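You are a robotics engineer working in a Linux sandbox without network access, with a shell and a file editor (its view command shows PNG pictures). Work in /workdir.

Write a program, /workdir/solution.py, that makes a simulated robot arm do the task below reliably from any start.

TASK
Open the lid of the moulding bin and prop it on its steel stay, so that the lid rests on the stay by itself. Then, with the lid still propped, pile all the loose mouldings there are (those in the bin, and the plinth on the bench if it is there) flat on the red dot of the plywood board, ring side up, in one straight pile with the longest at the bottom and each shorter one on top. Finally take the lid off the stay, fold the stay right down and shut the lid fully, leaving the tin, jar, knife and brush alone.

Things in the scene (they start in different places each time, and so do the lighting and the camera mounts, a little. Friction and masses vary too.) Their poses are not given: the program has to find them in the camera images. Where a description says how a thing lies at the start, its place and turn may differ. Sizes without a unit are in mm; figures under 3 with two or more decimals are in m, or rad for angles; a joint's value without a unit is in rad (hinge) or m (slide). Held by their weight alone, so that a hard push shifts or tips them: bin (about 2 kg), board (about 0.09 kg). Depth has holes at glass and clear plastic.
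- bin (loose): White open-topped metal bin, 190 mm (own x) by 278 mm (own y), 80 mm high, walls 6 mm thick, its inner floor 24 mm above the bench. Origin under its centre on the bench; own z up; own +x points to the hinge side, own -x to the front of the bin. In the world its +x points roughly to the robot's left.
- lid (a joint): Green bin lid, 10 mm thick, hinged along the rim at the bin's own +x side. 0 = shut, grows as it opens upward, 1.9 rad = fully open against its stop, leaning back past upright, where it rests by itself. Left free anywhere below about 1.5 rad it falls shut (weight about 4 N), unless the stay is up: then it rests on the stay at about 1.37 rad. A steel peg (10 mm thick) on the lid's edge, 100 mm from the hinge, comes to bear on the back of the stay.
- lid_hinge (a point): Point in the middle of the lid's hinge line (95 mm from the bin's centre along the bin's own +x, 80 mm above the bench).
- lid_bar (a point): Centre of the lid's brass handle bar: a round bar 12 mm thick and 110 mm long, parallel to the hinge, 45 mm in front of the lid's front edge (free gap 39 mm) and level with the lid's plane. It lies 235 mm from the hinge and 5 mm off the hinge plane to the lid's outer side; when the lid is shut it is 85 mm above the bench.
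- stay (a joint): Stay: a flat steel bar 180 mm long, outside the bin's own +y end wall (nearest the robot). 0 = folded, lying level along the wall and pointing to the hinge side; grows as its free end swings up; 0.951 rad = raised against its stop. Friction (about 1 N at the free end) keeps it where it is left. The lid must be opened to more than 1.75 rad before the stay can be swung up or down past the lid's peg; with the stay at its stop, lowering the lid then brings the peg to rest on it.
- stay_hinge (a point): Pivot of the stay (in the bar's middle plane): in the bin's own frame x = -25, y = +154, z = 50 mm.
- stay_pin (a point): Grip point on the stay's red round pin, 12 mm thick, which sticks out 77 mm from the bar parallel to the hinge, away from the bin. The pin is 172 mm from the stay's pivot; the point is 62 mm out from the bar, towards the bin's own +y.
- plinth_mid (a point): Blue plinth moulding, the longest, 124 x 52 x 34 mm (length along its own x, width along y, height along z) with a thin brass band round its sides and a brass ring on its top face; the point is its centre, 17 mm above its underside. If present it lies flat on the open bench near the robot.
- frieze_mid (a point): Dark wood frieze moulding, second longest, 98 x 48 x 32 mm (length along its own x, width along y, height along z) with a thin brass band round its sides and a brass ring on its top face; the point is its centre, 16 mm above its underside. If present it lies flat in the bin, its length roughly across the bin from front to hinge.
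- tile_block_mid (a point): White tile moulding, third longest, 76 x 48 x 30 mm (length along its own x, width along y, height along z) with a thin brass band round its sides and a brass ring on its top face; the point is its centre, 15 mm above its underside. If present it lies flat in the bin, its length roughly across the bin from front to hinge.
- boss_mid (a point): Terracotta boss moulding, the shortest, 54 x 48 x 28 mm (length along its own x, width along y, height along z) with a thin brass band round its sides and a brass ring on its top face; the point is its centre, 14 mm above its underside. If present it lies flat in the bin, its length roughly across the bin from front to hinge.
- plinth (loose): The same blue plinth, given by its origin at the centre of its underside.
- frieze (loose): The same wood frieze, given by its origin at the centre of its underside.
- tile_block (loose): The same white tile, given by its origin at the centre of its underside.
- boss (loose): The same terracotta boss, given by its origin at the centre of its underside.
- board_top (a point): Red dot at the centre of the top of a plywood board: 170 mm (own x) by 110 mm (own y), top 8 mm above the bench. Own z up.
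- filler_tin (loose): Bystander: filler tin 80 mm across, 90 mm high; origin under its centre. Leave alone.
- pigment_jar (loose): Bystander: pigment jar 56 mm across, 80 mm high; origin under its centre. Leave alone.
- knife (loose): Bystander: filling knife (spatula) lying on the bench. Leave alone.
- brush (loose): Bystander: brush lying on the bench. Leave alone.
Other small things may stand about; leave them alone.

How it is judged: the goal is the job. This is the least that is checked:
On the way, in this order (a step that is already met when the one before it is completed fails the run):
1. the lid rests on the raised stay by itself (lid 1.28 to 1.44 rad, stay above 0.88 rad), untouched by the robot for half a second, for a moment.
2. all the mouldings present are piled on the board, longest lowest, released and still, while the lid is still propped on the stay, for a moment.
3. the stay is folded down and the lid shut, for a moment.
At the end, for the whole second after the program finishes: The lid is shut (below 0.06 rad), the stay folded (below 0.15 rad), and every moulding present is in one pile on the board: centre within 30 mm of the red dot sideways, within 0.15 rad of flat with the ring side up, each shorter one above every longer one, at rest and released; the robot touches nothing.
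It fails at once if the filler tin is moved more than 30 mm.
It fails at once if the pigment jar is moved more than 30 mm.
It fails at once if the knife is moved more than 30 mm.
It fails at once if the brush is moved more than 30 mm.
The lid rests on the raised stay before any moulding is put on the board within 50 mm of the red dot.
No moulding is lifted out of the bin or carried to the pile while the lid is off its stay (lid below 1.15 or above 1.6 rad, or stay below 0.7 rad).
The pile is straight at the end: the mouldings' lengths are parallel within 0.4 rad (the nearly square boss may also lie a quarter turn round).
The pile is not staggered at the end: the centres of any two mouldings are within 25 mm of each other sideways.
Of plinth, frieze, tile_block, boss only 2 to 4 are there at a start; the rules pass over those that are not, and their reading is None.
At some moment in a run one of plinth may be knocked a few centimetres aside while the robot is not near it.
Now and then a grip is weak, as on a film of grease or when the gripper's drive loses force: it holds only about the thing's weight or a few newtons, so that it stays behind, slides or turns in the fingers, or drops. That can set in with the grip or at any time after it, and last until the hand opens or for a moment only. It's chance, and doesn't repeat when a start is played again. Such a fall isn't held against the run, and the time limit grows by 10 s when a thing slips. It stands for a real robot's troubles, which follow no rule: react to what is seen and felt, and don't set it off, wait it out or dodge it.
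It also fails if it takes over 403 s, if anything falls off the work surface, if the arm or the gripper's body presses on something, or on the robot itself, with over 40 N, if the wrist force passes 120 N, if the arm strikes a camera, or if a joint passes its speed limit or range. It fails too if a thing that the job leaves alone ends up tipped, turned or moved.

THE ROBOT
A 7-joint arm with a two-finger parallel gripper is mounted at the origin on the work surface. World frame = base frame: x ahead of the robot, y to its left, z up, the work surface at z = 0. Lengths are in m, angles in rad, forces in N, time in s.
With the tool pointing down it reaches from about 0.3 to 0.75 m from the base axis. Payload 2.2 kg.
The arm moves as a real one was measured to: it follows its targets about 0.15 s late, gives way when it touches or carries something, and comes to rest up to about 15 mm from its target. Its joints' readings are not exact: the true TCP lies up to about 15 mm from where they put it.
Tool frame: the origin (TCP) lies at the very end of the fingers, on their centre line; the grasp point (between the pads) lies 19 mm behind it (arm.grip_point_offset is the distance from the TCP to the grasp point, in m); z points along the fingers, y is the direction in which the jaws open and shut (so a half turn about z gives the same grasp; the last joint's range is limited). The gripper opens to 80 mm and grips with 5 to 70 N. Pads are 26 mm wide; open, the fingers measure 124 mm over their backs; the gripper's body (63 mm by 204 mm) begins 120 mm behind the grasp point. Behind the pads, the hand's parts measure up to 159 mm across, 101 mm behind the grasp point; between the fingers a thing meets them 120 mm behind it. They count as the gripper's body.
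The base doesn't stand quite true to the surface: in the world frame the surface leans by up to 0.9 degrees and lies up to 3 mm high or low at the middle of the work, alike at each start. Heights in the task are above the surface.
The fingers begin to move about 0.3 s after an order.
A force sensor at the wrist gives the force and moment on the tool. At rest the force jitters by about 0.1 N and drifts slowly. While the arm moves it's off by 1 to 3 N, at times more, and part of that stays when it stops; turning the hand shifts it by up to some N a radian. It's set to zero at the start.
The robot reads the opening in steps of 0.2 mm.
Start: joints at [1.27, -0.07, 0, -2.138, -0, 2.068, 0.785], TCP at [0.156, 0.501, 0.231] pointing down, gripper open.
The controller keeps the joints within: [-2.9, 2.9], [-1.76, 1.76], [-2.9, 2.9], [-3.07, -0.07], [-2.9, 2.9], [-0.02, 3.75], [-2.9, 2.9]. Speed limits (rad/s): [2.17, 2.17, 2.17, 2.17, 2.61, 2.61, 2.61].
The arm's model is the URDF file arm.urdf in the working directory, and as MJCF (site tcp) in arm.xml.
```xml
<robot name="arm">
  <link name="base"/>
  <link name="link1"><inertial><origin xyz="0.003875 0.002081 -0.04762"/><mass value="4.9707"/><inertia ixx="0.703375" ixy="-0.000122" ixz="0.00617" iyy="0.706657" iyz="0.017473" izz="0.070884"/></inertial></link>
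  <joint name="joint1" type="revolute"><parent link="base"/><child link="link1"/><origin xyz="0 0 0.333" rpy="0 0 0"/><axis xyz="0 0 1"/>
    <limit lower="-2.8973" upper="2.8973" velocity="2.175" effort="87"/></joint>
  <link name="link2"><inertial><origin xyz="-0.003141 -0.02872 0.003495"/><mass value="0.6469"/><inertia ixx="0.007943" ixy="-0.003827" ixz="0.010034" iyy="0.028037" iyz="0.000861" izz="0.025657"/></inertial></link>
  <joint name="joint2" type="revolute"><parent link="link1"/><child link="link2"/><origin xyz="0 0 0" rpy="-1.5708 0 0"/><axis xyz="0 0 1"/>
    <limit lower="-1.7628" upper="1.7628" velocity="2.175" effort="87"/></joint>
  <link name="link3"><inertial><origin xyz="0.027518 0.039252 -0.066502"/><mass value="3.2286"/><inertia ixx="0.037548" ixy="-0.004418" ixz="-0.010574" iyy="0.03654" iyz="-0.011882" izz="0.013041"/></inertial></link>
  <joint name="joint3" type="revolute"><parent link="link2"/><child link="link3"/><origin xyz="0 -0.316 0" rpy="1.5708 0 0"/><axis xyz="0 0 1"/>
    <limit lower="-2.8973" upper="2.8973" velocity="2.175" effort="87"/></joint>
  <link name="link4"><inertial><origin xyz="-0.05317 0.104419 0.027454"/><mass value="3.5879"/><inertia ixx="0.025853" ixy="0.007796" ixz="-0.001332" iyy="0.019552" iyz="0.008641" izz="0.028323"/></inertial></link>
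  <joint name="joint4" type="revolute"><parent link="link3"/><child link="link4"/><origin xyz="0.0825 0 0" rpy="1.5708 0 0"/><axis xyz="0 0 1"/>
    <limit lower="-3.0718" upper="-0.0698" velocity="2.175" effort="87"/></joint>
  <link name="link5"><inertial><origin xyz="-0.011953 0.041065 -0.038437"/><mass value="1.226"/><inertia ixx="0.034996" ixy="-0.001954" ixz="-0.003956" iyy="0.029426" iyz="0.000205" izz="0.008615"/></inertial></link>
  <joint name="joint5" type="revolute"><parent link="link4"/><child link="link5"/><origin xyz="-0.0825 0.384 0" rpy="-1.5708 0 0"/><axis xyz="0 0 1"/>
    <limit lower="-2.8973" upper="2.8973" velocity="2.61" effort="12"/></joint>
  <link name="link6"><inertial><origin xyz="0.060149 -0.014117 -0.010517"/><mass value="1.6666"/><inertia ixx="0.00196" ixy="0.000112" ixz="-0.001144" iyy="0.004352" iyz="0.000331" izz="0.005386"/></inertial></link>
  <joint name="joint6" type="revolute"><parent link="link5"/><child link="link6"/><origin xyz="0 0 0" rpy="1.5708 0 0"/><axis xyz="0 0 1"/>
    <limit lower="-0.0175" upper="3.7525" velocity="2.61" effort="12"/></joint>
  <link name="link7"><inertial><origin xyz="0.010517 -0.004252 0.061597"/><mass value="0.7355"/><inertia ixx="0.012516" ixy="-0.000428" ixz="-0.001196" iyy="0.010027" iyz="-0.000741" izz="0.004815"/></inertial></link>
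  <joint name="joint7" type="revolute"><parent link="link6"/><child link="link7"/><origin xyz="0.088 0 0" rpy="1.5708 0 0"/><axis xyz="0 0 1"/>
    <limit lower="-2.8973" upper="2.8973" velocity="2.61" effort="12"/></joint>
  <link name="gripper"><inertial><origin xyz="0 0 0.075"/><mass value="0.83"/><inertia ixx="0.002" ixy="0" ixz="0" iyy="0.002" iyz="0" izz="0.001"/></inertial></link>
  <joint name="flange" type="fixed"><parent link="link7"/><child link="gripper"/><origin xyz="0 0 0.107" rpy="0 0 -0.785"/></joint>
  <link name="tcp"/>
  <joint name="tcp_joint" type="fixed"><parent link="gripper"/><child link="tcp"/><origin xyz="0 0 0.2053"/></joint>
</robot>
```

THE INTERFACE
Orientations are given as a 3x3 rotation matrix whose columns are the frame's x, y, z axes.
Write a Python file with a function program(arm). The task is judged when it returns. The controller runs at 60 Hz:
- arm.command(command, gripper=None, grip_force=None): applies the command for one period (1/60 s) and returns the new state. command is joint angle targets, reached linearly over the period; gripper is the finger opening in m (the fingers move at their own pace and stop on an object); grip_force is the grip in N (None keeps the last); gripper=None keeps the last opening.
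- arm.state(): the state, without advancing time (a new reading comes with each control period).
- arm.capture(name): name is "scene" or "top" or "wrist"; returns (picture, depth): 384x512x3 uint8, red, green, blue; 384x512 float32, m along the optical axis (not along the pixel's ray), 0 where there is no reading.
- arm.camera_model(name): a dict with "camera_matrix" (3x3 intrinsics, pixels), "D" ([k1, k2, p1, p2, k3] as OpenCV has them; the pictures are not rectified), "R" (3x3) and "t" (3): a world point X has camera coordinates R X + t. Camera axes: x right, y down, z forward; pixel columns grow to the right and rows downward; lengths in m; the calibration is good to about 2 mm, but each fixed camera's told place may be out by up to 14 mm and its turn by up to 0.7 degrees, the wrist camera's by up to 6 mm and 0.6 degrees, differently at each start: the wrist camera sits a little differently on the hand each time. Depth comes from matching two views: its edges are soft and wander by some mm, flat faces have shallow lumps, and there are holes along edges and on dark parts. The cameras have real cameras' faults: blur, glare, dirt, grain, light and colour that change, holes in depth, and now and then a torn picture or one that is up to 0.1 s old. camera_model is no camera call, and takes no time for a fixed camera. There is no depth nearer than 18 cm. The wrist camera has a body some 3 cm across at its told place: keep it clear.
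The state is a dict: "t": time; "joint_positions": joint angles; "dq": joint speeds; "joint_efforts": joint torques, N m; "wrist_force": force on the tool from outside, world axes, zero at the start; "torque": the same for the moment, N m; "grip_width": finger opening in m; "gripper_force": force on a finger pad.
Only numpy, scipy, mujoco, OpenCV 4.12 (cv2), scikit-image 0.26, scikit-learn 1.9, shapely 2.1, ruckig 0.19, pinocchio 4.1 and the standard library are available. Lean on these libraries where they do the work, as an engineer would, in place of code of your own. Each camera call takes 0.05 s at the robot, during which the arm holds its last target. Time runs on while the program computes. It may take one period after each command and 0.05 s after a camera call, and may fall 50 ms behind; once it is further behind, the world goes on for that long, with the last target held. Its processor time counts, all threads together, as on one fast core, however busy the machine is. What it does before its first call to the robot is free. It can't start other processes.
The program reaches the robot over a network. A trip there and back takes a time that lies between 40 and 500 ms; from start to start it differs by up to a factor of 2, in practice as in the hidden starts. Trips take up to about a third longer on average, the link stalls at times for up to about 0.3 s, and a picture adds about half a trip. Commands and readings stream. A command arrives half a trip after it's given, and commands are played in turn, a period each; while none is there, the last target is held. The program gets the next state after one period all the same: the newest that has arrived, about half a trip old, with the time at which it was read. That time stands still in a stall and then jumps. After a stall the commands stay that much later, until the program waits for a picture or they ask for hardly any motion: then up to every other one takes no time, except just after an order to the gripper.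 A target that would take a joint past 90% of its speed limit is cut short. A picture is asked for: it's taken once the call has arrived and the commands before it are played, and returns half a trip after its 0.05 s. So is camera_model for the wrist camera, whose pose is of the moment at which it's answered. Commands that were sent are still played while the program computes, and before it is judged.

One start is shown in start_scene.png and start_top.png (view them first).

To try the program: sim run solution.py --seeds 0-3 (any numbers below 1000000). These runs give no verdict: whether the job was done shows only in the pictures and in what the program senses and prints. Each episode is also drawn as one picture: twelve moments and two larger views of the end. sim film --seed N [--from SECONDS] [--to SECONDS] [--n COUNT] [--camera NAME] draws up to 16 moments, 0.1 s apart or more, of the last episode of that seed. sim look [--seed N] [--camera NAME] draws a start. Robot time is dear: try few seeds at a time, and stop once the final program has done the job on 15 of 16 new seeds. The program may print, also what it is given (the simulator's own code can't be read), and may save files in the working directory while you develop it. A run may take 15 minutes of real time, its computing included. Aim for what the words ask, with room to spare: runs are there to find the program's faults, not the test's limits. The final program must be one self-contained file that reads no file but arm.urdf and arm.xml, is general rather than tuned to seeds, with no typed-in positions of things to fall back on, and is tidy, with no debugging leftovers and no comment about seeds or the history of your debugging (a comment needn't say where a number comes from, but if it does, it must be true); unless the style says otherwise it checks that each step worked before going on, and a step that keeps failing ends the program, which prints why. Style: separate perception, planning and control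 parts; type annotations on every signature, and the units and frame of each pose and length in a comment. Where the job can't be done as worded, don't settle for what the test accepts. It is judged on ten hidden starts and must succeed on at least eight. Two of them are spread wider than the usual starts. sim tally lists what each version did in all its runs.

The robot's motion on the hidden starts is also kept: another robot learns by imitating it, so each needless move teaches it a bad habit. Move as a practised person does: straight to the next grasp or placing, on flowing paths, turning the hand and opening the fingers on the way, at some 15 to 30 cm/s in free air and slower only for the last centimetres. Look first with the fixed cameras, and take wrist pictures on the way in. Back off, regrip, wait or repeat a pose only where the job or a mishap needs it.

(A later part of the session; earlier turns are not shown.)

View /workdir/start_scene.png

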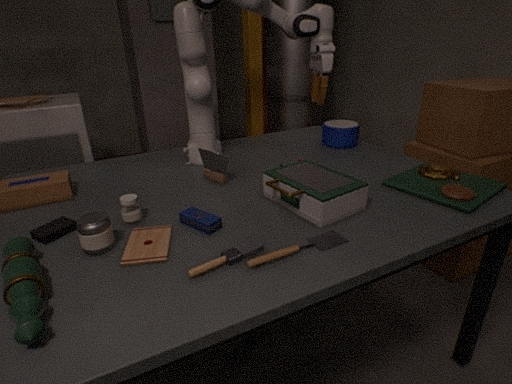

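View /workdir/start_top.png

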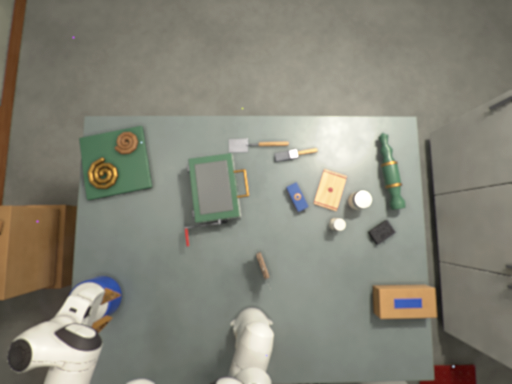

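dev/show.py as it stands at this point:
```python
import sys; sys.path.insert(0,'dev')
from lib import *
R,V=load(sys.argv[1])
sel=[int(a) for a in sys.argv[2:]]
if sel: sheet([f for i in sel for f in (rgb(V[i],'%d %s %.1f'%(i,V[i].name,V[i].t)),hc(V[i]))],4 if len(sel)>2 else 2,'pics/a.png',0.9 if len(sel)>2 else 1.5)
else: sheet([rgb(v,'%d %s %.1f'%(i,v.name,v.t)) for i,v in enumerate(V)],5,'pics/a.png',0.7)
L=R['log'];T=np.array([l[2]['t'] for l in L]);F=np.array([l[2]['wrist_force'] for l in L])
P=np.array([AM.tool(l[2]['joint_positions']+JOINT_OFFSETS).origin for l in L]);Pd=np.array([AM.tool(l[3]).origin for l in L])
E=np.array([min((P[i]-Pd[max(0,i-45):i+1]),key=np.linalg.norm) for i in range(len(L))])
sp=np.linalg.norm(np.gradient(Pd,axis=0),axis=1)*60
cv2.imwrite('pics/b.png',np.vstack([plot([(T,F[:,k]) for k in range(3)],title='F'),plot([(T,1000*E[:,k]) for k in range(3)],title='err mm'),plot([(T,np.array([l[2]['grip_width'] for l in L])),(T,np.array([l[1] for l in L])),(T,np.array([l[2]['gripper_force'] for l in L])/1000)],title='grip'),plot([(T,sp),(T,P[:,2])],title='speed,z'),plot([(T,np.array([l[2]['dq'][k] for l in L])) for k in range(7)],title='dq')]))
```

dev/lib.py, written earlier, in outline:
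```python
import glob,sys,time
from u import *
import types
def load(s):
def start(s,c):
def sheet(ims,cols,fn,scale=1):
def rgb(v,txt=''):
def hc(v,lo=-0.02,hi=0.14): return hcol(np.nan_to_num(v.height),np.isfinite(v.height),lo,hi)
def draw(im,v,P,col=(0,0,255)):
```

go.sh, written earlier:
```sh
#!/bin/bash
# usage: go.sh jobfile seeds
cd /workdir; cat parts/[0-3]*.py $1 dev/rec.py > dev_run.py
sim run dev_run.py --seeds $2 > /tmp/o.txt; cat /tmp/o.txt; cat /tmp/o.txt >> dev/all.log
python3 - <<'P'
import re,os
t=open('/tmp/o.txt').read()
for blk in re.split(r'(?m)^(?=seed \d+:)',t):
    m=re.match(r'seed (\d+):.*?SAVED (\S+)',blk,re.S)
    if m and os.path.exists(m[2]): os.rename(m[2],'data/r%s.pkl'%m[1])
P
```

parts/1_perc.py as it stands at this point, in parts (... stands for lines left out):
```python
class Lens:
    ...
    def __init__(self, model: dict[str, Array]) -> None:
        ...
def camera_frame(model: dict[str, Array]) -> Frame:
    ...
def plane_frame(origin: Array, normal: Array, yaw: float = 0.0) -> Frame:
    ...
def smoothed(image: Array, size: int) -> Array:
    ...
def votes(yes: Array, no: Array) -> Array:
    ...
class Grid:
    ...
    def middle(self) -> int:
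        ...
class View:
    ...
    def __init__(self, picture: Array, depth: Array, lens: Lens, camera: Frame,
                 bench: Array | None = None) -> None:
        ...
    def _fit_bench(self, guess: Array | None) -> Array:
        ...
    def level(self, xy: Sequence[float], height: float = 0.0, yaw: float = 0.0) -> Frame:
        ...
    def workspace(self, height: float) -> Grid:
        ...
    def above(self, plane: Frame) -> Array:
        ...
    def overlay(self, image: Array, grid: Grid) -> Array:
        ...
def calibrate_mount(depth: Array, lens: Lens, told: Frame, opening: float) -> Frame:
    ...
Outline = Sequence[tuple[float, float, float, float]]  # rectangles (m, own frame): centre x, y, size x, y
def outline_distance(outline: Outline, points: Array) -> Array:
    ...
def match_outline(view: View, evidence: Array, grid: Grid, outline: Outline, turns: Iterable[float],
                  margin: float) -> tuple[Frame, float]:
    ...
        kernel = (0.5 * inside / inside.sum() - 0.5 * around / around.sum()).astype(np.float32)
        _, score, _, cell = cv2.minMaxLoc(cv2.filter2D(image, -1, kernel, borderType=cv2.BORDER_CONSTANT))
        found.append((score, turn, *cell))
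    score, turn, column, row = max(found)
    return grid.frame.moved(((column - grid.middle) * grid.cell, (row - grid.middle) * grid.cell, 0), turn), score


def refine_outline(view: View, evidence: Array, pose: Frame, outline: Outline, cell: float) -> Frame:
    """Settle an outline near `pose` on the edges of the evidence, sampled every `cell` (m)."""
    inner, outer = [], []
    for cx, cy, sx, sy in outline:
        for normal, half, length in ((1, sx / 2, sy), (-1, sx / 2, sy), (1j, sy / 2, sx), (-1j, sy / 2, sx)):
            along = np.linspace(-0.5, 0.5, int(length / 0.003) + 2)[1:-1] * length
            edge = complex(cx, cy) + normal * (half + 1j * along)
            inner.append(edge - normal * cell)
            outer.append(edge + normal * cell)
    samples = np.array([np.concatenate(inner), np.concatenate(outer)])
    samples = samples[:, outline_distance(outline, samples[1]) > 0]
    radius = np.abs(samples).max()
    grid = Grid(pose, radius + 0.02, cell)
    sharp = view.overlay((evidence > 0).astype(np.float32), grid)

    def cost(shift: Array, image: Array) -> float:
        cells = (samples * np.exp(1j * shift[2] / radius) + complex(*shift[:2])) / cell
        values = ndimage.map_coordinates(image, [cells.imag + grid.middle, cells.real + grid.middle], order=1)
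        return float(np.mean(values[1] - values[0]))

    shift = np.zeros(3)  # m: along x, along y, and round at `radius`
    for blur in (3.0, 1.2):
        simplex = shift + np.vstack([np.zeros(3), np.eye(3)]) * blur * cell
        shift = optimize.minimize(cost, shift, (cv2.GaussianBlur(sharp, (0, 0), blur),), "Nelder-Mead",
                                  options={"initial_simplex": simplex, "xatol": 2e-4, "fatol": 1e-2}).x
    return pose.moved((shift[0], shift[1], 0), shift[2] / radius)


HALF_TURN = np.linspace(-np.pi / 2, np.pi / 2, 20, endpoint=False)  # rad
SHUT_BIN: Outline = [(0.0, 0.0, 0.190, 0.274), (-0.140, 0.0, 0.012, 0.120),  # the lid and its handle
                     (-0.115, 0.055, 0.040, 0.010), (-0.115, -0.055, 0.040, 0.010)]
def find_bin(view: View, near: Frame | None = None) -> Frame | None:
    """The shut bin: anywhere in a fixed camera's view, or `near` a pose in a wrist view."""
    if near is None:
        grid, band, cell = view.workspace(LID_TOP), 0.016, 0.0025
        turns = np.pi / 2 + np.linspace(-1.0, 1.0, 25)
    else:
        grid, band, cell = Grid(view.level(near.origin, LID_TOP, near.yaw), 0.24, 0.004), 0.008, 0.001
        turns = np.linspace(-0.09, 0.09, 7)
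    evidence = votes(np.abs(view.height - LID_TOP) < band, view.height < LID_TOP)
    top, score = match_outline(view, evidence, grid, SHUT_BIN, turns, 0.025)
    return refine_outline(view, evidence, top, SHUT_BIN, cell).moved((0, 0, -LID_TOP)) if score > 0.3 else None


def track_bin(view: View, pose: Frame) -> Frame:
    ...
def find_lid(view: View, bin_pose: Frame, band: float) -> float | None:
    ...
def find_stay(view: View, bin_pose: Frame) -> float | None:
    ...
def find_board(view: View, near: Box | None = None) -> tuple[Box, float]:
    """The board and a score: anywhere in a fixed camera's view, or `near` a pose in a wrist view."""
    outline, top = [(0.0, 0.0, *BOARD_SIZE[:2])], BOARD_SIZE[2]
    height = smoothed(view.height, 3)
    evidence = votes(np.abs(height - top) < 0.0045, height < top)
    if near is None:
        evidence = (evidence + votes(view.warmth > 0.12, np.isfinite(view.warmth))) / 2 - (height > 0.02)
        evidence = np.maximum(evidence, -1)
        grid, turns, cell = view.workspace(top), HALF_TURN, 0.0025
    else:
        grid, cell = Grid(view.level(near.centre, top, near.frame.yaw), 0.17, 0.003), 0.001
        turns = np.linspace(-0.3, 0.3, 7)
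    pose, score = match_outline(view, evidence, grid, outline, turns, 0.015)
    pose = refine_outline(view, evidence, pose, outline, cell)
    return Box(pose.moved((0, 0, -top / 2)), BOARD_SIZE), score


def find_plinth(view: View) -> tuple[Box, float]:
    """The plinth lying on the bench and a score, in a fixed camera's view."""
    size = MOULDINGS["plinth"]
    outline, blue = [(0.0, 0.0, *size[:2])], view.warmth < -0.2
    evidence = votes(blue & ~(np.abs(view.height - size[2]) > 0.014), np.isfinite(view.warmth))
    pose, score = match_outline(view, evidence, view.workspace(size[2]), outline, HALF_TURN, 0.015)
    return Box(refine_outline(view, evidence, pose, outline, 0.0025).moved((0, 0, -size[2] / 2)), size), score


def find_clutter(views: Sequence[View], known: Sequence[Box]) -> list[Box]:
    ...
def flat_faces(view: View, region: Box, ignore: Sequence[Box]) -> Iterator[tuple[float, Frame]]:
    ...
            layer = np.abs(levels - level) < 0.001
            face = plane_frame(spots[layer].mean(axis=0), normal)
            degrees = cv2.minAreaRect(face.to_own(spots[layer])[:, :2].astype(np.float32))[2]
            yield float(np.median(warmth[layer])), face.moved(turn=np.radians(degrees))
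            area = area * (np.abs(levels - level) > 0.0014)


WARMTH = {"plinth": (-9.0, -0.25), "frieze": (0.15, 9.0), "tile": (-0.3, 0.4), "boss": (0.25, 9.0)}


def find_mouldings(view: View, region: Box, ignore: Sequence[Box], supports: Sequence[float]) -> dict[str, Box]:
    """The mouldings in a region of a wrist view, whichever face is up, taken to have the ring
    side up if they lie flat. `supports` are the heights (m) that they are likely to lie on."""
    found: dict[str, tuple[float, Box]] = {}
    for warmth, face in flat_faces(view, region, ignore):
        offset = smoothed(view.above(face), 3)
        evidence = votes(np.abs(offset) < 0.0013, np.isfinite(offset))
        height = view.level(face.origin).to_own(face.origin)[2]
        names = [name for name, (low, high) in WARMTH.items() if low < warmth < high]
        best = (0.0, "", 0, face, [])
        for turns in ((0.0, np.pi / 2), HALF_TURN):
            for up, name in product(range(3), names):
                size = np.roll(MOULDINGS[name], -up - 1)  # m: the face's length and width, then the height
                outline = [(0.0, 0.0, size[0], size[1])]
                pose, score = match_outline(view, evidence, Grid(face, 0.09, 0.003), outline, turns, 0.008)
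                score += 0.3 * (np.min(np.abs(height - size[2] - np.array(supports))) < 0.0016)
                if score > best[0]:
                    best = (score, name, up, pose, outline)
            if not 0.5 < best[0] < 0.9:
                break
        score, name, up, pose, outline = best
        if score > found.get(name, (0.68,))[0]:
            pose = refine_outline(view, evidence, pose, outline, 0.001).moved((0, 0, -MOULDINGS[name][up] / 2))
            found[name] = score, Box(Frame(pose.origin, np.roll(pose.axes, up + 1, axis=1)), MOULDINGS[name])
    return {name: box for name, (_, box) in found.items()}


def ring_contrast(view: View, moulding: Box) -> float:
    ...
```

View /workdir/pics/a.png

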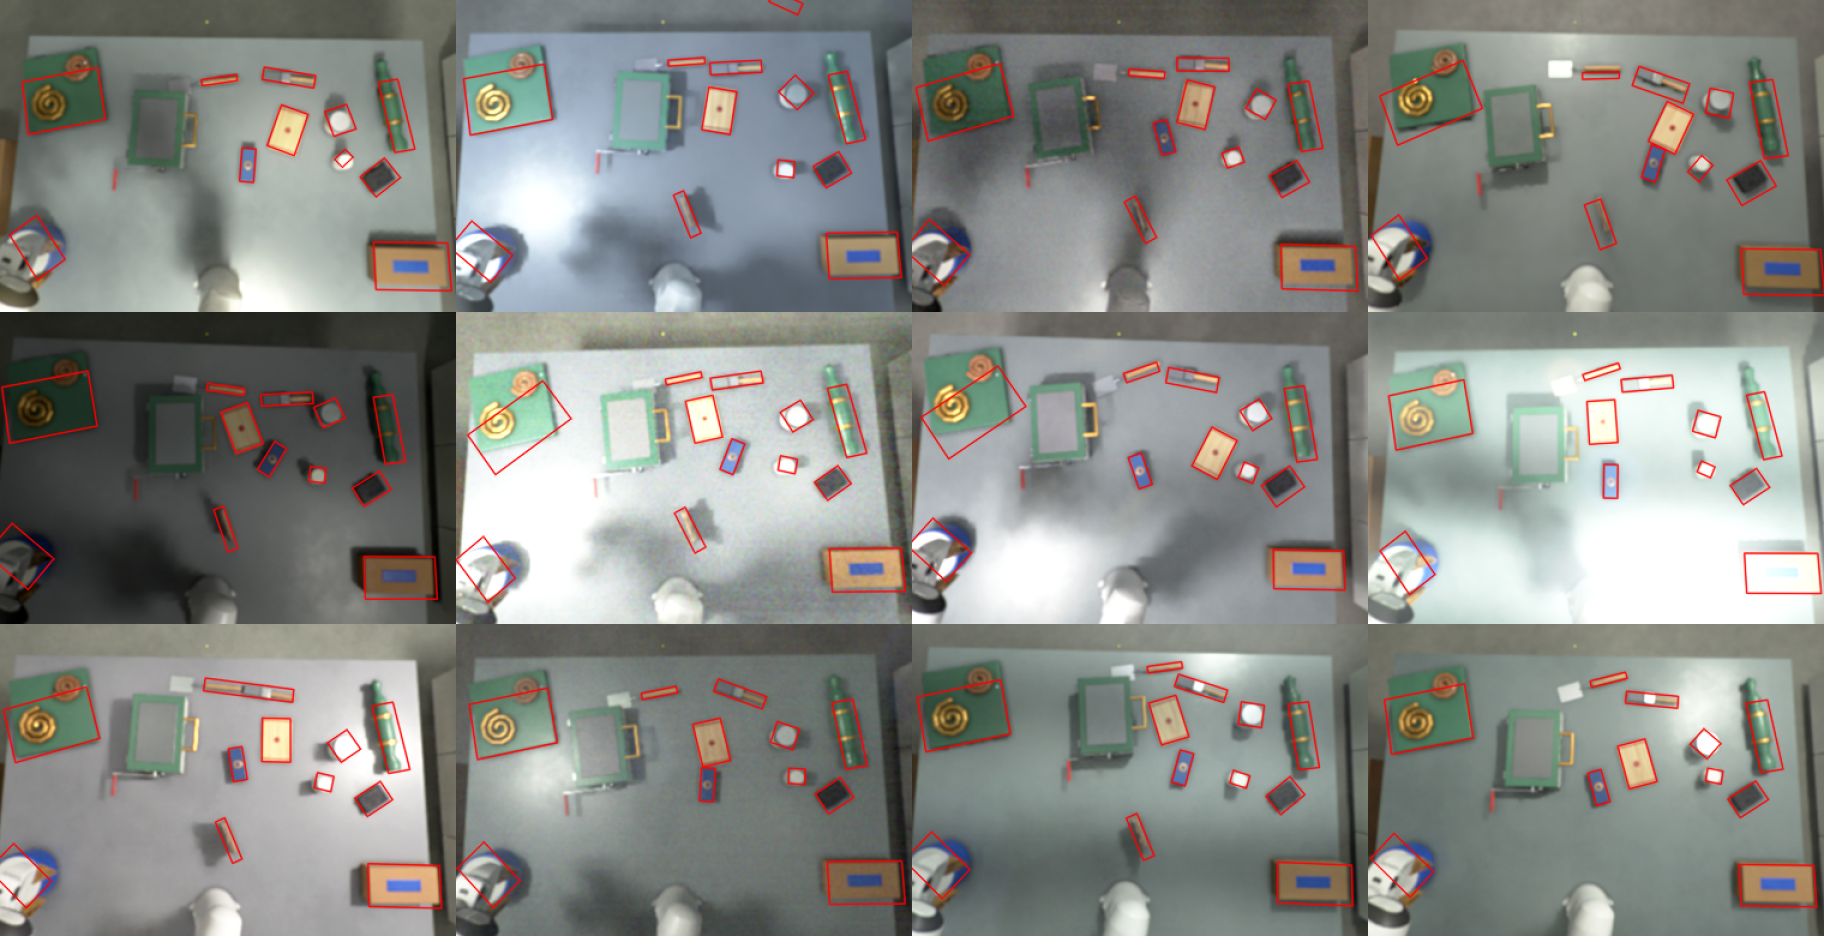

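```bash
cd /workdir; mkdir -p data/old; cp data/r*.pkl data/old/; dev/go.sh dev/dbg.py 3-6
```

```text
seed 3: ran (73.53 s, 0.97 s of it while the program computed)
  peaks (forces smoothed over 0.04 s; joint_speed as a share of its limit): {'wrist_N': 6.14, 'joint_speed': 0.6}
  printed:
      11.3 s  mouldings: plinth, frieze, boss
      24.7 s  the lid rests on the stay
       grasp plinth [-369.  155.   17.] up [-0.01  0.    1.  ] ypr [0.05 0.   0.  ] open 0.074 d 9 arm [40. 40.] fing [ 8. 40.] over [0. 0.]
       piled plinth [ 3.4  4.2 21. ] -0.022 True
      30.8 s  the plinth is on the pile
       grasp frieze [-35.  -4.  40.] up [ 0.01 -0.    1.  ] ypr [0.02 0.   0.1 ] open 0.056 d -2 arm [14. 20.] fing [ 1. 40.] over [0. 0.]
       piled frieze [-0.8 -0.3 54. ] 0.008 True
      40.1 s  the frieze is on the pile
       grasp boss [-27.  75.  38.] up [0.   0.01 1.  ] ypr [1.58 0.2  0.06] open 0.06 d 5 arm [25. 23.] fing [ 5. 40.] over [0. 0.]
       piled boss [-5.4  1.  84.2] 1.567 True
      50.6 s  the boss is on the pile
      71.5 s  the stay is folded and the lid shut
    SAVED data/run_203cbbd8.pkl
seed 4: ran (77.03 s, 0.89 s of it while the program computed)
  peaks (forces smoothed over 0.04 s; joint_speed as a share of its limit): {'wrist_N': 9.08, 'joint_speed': 0.58}
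  printed:
      11.7 s  mouldings: plinth, tile, boss
      25.6 s  the lid rests on the stay
       grasp plinth [-338.  115.   16.] up [0.02 0.   1.  ] ypr [-0.05 -0.   -0.  ] open 0.074 d 9 arm [40. 40.] fing [ 7. 40.] over [0. 0.]
       piled plinth [-6.5  4.6 21.3] -0.024 True
      32.1 s  the plinth is on the pile
       grasp tile [-27. -74.  41.] up [0.01 0.   1.  ] ypr [-0.   -0.    0.15] open 0.056 d 1 arm [13. 23.] fing [ 4. 40.] over [0. 0.]
       piled tile [ 1.7 -1.2 53.5] -0.001 True
      42.0 s  the tile is on the pile
       grasp boss [-34.   2.  39.] up [-0.    0.01  1.  ] ypr [1.48 0.2  0.01] open 0.07 d 5 arm [33. 31.] fing [ 8. 40.] over [0. 0.]
       piled boss [ 1.5  1.3 82.6] -1.552 True
      53.0 s  the boss is on the pile
      74.8 s  the stay is folded and the lid shut
    SAVED data/run_3f79fa78.pkl
seed 5: ran (63.16 s, 0.86 s of it while the program computed)
  peaks (forces smoothed over 0.04 s; joint_speed as a share of its limit): {'wrist_N': 7.84, 'joint_speed': 0.57}
  printed:
      11.7 s  mouldings: frieze, boss
      24.4 s  the lid rests on the stay
       grasp frieze [-29. -81.  41.] up [0.01 0.   1.  ] ypr [-0.    0.    0.15] open 0.056 d 5 arm [10. 26.] fing [ 1. 37.] over [0. 0.]
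       piled frieze [-2.8 -0.3 20.2] -0.0 True
      30.6 s  the frieze is on the pile
       grasp boss [-29.  78.  39.] up [-0.    0.01  1.  ] ypr [1.44 0.2  0.11] open 0.06 d 1 arm [29. 28.] fing [ 6. 40.] over [0. 0.]
       piled boss [-5.3 -1.3 50.4] 1.568 True
      40.6 s  the boss is on the pile
      61.3 s  the stay is folded and the lid shut
    SAVED data/run_a062dfcf.pkl
seed 6: ran (65.45 s, 0.79 s of it while the program computed)
  peaks (forces smoothed over 0.04 s; joint_speed as a share of its limit): {'wrist_N': 9.19, 'joint_speed': 0.59}
  printed:
      11.8 s  mouldings: plinth, boss
      25.9 s  the lid rests on the stay
       grasp plinth [-324.  119.   17.] up [-0.01  0.    1.  ] ypr [0.29 0.   0.  ] open 0.074 d 9 arm [40. 40.] fing [ 8. 40.] over [0. 0.]
       piled plinth [-4.7  3.2 21. ] -0.001 True
      32.3 s  the plinth is on the pile
       grasp boss [-36.  75.  38.] up [-0.01  0.    1.  ] ypr [ 0.19 -0.    0.1 ] open 0.056 d 1 arm [16. 22.] fing [-0. 37.] over [0. 0.]
       piled boss [ 3.7  4.6 52.1] 1.554 True
      41.9 s  the boss is on the pile
      63.6 s  the stay is folded and the lid shut
    SAVED data/run_3f8654f4.pkl
seed 3 drawn, picture: /workdir/pics/film_36_3.png
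seed 4 drawn, picture: /workdir/pics/film_36_4.png
seed 5 drawn, picture: /workdir/pics/film_36_5.png
seed 6 drawn, picture: /workdir/pics/film_36_6.png
4 run
```

View /workdir/pics/film_36_3.png

```bash
cd /workdir; python3 dev/show.py 4
```

View /workdir/pics/a.png

View /workdir/pics/b.png

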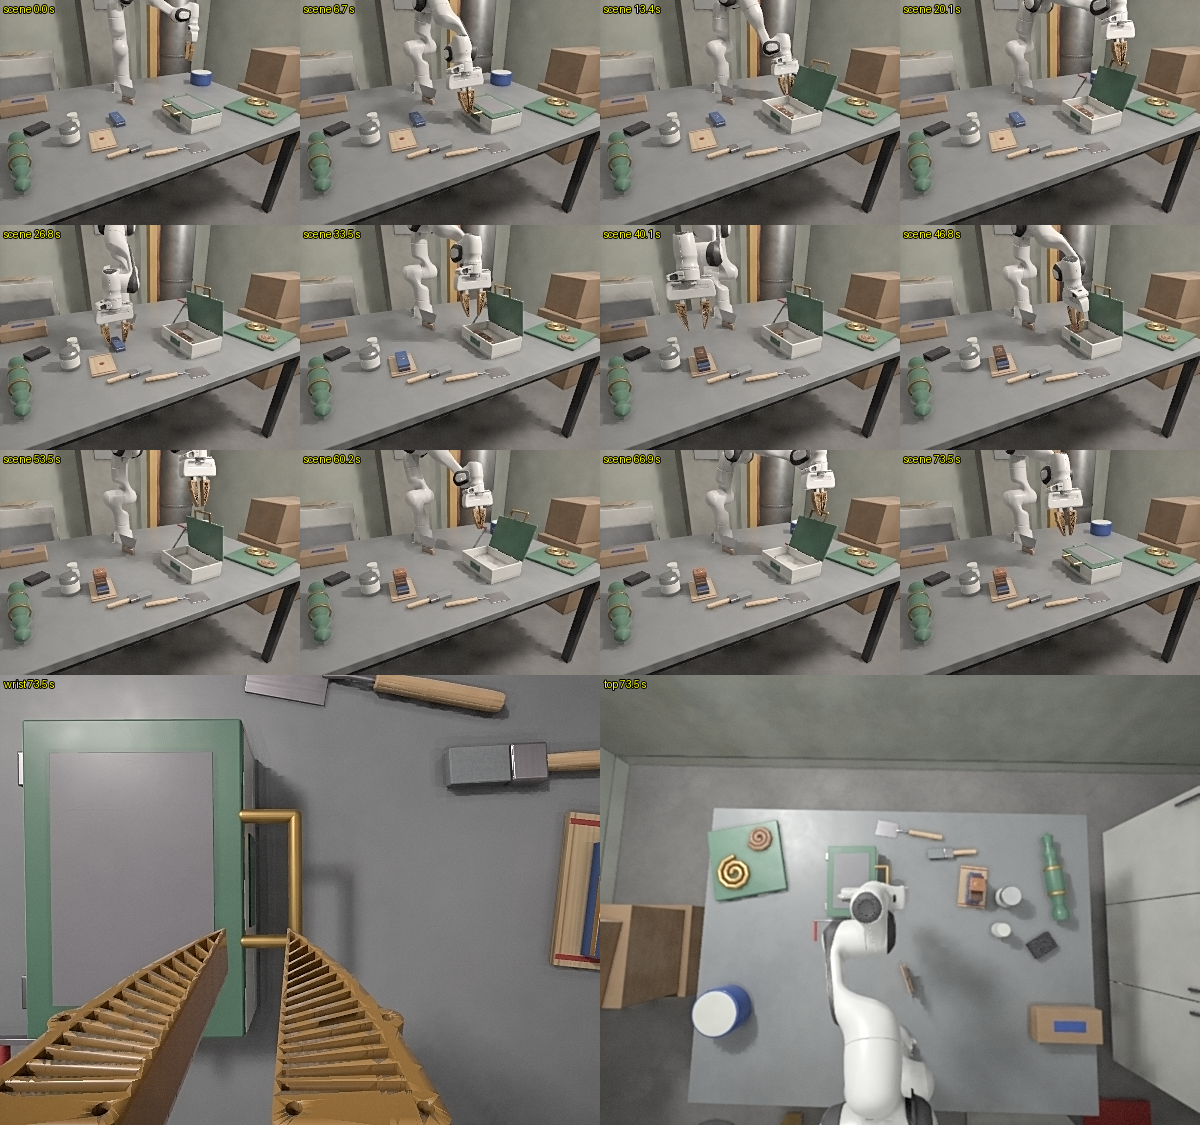

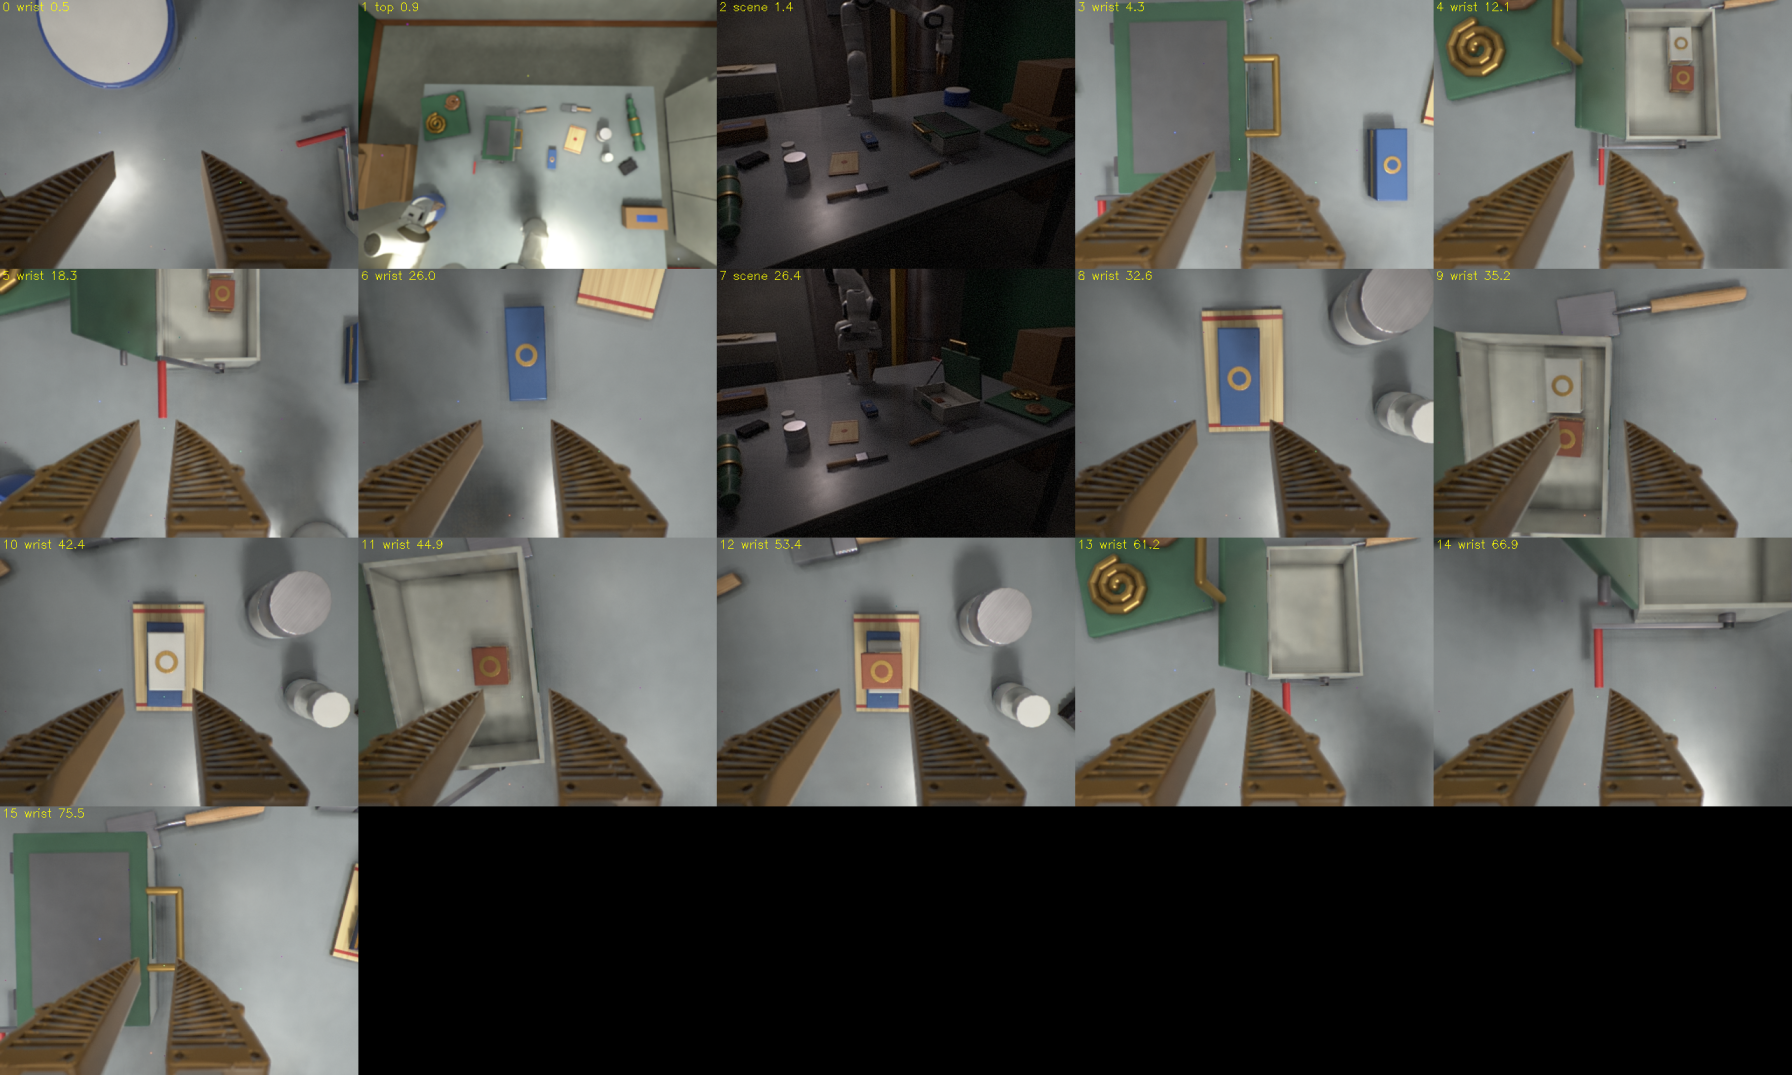

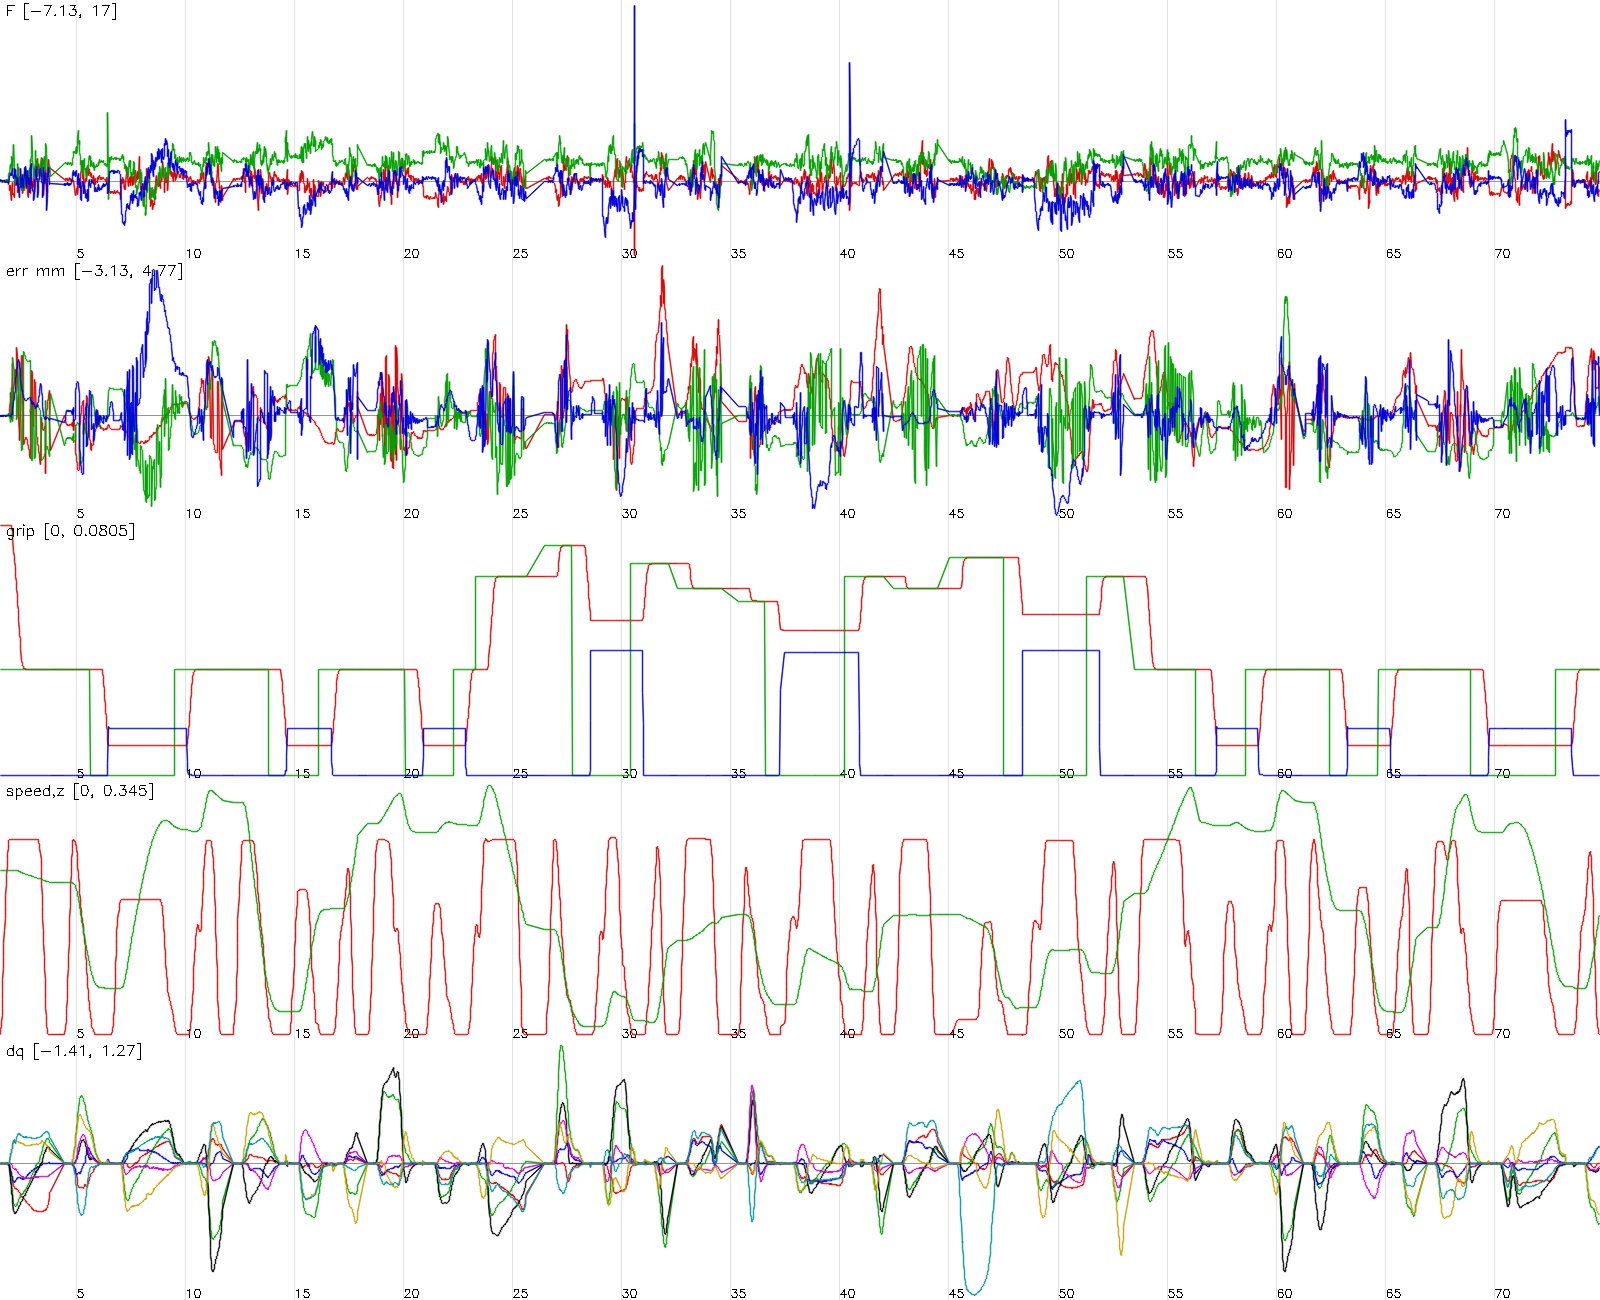

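```bash
cd /workdir; python3 - <<'E'
s=open('parts/1_perc.py').read()
s=s.replace('''def refine_outline(view: View, evidence: Array, pose: Frame, outline: Outline, cell: float) -> Frame:
    """Settle an outline near `pose` on the edges of the evidence, sampled every `cell` (m)."""''','''def refine_outline(view: View, evidence: Array, pose: Frame, outline: Outline, cell: float) -> tuple[Frame, float]:
    """Settle an outline near `pose` on the edges of the evidence, sampled every `cell` (m);
    the pose, and how sharply the evidence falls across the outline."""''')
s=s.replace('''        shift = optimize.minimize(cost, shift, (cv2.GaussianBlur(sharp, (0, 0), blur),), "Nelder-Mead",
                                  options={"initial_simplex": simplex, "xatol": 2e-4, "fatol": 1e-2}).x
    return pose.moved((shift[0], shift[1], 0), shift[2] / radius)''','''        fit = optimize.minimize(cost, shift, (cv2.GaussianBlur(sharp, (0, 0), blur),), "Nelder-Mead",
                                options={"initial_simplex": simplex, "xatol": 2e-4, "fatol": 1e-2})
        shift = fit.x
    return pose.moved((shift[0], shift[1], 0), shift[2] / radius), -fit.fun''')
s=s.replace("SHUT_BIN, cell).moved","SHUT_BIN, cell)[0].moved").replace("pose = refine_outline(view, evidence, pose, outline, cell)\n","pose = refine_outline(view, evidence, pose, outline, cell)[0]\n").replace("outline, 0.0025).moved","outline, 0.0025)[0].moved")
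s=s.replace("outline = [(0.0, 0.0, size[0], size[1])]","outline = [(0.0, 0.0, size[0] - SOFT_EDGES, size[1] - SOFT_EDGES)]")
s=s.replace('''            pose = refine_outline(view, evidence, pose, outline, 0.001).moved((0, 0, -MOULDINGS[name][up] / 2))
''','''            turns = (0.0, np.pi / 2) if abs(outline[0][2] - outline[0][3]) < 0.01 else (0.0,)  # nearly square
            pose = max((refine_outline(view, evidence, pose.moved(turn=turn), outline, 0.001) for turn in turns),
                       key=lambda fit: fit[1])[0].moved((0, 0, -MOULDINGS[name][up] / 2))
''')
s=s.replace('WARMTH = {','SOFT_EDGES = 0.002  # m, by which a face looks smaller in the depth\nWARMTH = {')
s+='''
def lies_at(view: View, moulding: Box) -> bool:
    """Whether what a wrist view shows of a partly covered moulding's top is where it should be."""
    top = moulding.frame.moved((0, 0, moulding.size[2] / 2))
    level = np.abs(smoothed(view.above(top), 3)) < 0.003
    level = cv2.erode(level.astype(np.uint8), np.ones((4, 4), np.uint8)) > 0  # not the sides of things
    gaps = moulding.distance(view.points[level])
    gaps = gaps[gaps < 0.03]
    return bool(np.sum(gaps > 0.009) <= 0.2 * len(gaps))


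def holds_more(view: View, bin_pose: Frame, known: Iterable[Box]) -> bool:
    """Whether a wrist view leaves room in the bin for a moulding besides the `known`."""
    grid = Grid(bin_pose.moved((0, 0, BIN_FLOOR + 0.03)), BIN_SIZE[1] / 2, 0.003)
    ticks = np.arange(-grid.middle, grid.middle + 1) * grid.cell
    x, y = np.meshgrid(ticks, ticks)
    room = view.overlay((view.height < BIN_FLOOR + 0.01).astype(np.float32), grid) < 0.5
    room &= (np.abs(x) < BIN_SIZE[0] / 2 - BIN_WALL) & (np.abs(y) < BIN_SIZE[1] / 2 - BIN_WALL)
    for box in known:
        room &= box.distance(grid.frame.to_world(np.dstack([x, y, 0 * x]))) > 0.006
    return bool(ndimage.binary_erosion(room, np.ones((12, 12))).any())

'''
open('parts/1_perc.py','w').write(s)
E
cat > dev/tp3.py <<'E'
import sys; sys.path.insert(0,'dev')
from lib import *
for s in sys.argv[1:]:
    R,V=load(s);b=find_bin(V[3],find_bin(V[1]))
    for i,v in enumerate(V):
        if v.name!='wrist' or i<4: continue
        inside=Box(b.moved((0, 0, 0.05)), np.subtract(BIN_SIZE, (0.012, 0.012, 0.03)));o=[]
        for se in (0.001,0.002,0.003):
            S.SOFT_EDGES=se
            m=find_mouldings(v,inside,bin_boxes(b,1.9,0),[0,.024,.008])
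            o.append(' '.join('%s %s %.2f'%(n[:2],(1000*b.to_own(x.centre)[:2]).round(),wrap(x.frame.yaw-b.yaw+np.pi/2,np.pi)) for n,x in m.items()))
        if m: print(s,i,' | '.join(o), holds_more(v,b,m.values()) if i==4 else '',holds_more(v,b,list(m.values())[1:]) if i==4 else '')
E
for s in 4 5 6; do cp data/old/r$s.pkl data/ro$s.pkl; done; python3 dev/tp3.py 3a 3 4 5 6 o4 o5 o6 7 9 10 12
```

```text
3a 4 fr [-33.  -6.] 0.04 bo [-26.  75.] -0.05 | fr [-33.  -2.] -0.00 bo [-27.  75.] -0.01 | fr [-33.  -3.] 0.00 bo [-27.  75.] -0.03 False True
3a 5 bo [-27.  77.] -0.02 | bo [-27.  76.] -0.04 | bo [-27.  77.] -0.03  
3a 6 bo [-29.  77.] -0.00 | bo [-30.  76.] 0.00 | bo [-30.  77.] -0.00  
3a 7 fr [-33.   0.] 0.00 bo [-28.  77.] -0.00 | fr [-34.  -0.] -0.00 bo [-28.  77.] -0.00 | fr [-34.  -1.] 0.00 bo [-28.  77.] -0.00  
3a 10 fr [-33.  -7.] -0.02 bo [-24.  74.] 1.57 | fr [-33.  -6.] -0.02 bo [-24.  74.] 1.57 | fr [-33.  -5.] -0.02 bo [-29.  74.] -0.03  
3a 11 fr [-34.  -6.] 0.02 bo [-27.  76.] 0.01 | fr [-34.  -5.] 0.00 bo [-28.  75.] -0.01 | fr [-34.  -3.] -0.01 bo [-29.  75.] -0.04  
3a 12 fr [-38.  -3.] 0.00 bo [-33.  75.] -0.02 | fr [-38.  -3.] 0.00 bo [-33.  75.] -0.02 | fr [-38.  -3.] 0.00 bo [-33.  75.] -0.02  
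3 4 fr [-32.  -1.] -0.00 bo [-30.  77.] 1.54 | fr [-32.  -1.] -0.01 bo [-26.  78.] -0.02 | fr [-32.  -1.] -0.03 bo [-26.  77.] -0.03 False True
3 5 fr [-34.  -2.] -0.01 bo [-28.  76.] -0.01 | fr [-34.  -2.] 0.00 bo [-28.  76.] -0.03 | fr [-34.  -1.] -0.01 bo [-28.  76.] -0.01  
3 9 fr [-35.  -4.] -0.01 bo [-45.  76.] -0.01 | fr [-35.  -4.] -0.00 bo [-45.  75.] -0.01 | fr [-35.  -4.] -0.00 bo [-44.  75.] -0.01  
3 11 bo [-30.  75.] -0.02 | bo [-30.  75.] 0.00 | bo [-30.  75.] -0.01  
4 4 ti [-28. -76.] 0.03 bo [-30.   2.] -0.07 | ti [-27. -75.] 0.03 bo [-30.   2.] -0.07 | ti [-27. -76.] 0.03 bo [-30.   2.] -0.07 False True
4 5 bo [-31.   2.] -0.02 | bo [-30.   2.] -0.04 | bo [-31.   2.] -0.02  
4 9 ti [-27. -75.] 0.02 bo [-50.   2.] 0.03 | ti [-27. -75.] 0.02 bo [-49.   2.] 0.02 | ti [-27. -75.] 0.02 bo [-49.   2.] 0.01  
4 11 bo [-31.   2.] -0.06 | bo [-31.   2.] -0.06 | bo [-31.   2.] -0.08  
5 4 fr [-31. -79.] 0.03 bo [-35.  80.] 1.51 | fr [-30. -78.] 0.04 bo [-31.  78.] -0.06 | fr [-30. -79.] 0.04 bo [-31.  79.] -0.05 False True
5 5 bo [-33.  79.] -0.06 | bo [-33.  79.] -0.07 | bo [-33.  79.] -0.06  
5 6 fr [-29. -81.] 0.07 | fr [-29. -80.] 0.07 | fr [-29. -80.] 0.07  
5 8 bo [-33.  77.] -0.06 | bo [-33.  77.] -0.07 | bo [-33.  77.] -0.06  
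6 4 bo [-32.  76.] 0.03 | bo [-32.  75.] -0.00 | bo [-32.  76.] 0.00 False True
6 5 bo [-36.  76.] 0.02 | bo [-35.  76.] 0.00 | bo [-35.  76.] -0.00  
6 9 bo [-36.  74.] 0.01 | bo [-36.  74.] 0.03 | bo [-36.  74.] 0.03  
o4 4 ti [-27. -75.] 0.02 bo [-30.   2.] -0.06 | ti [-27. -75.] 0.03 bo [-30.   2.] -0.06 | ti [-27. -75.] 0.02 bo [-30.   2.] -0.05 False True
o5 4 fr [-30. -79.] 0.06 bo [-32.  78.] -0.09 | fr [-30. -79.] 0.06 bo [-32.  78.] -0.09 | fr [-30. -78.] 0.06 bo [-32.  78.] -0.10 False True
o6 4 bo [-34.  77.] -0.01 | bo [-34.  76.] -0.01 | bo [-34.  77.] -0.00 False True
7 4 bo [-29. -76.] 0.04 ti [-27.  -3.] -0.02 | bo [-29. -76.] 0.03 ti [-27.  -4.] -0.00 | bo [-29. -76.] 0.01 ti [-27.  -3.] -0.02 False True
9 4 bo [-32. -76.] 0.09 ti [-35.   2.] 0.04 | bo [-32. -75.] 0.08 ti [-35.   2.] 0.06 | bo [-33. -76.] 0.07 ti [-35.   2.] 0.04 False True
10 4 bo [-34. -75.] -0.00 | bo [-34. -76.] -0.00 | bo [-33. -75.] -0.00 False True
12 4 bo [-31.  80.] 0.10 | bo [-31.  81.] 0.10 | bo [-31.  81.] 0.09 False True
```

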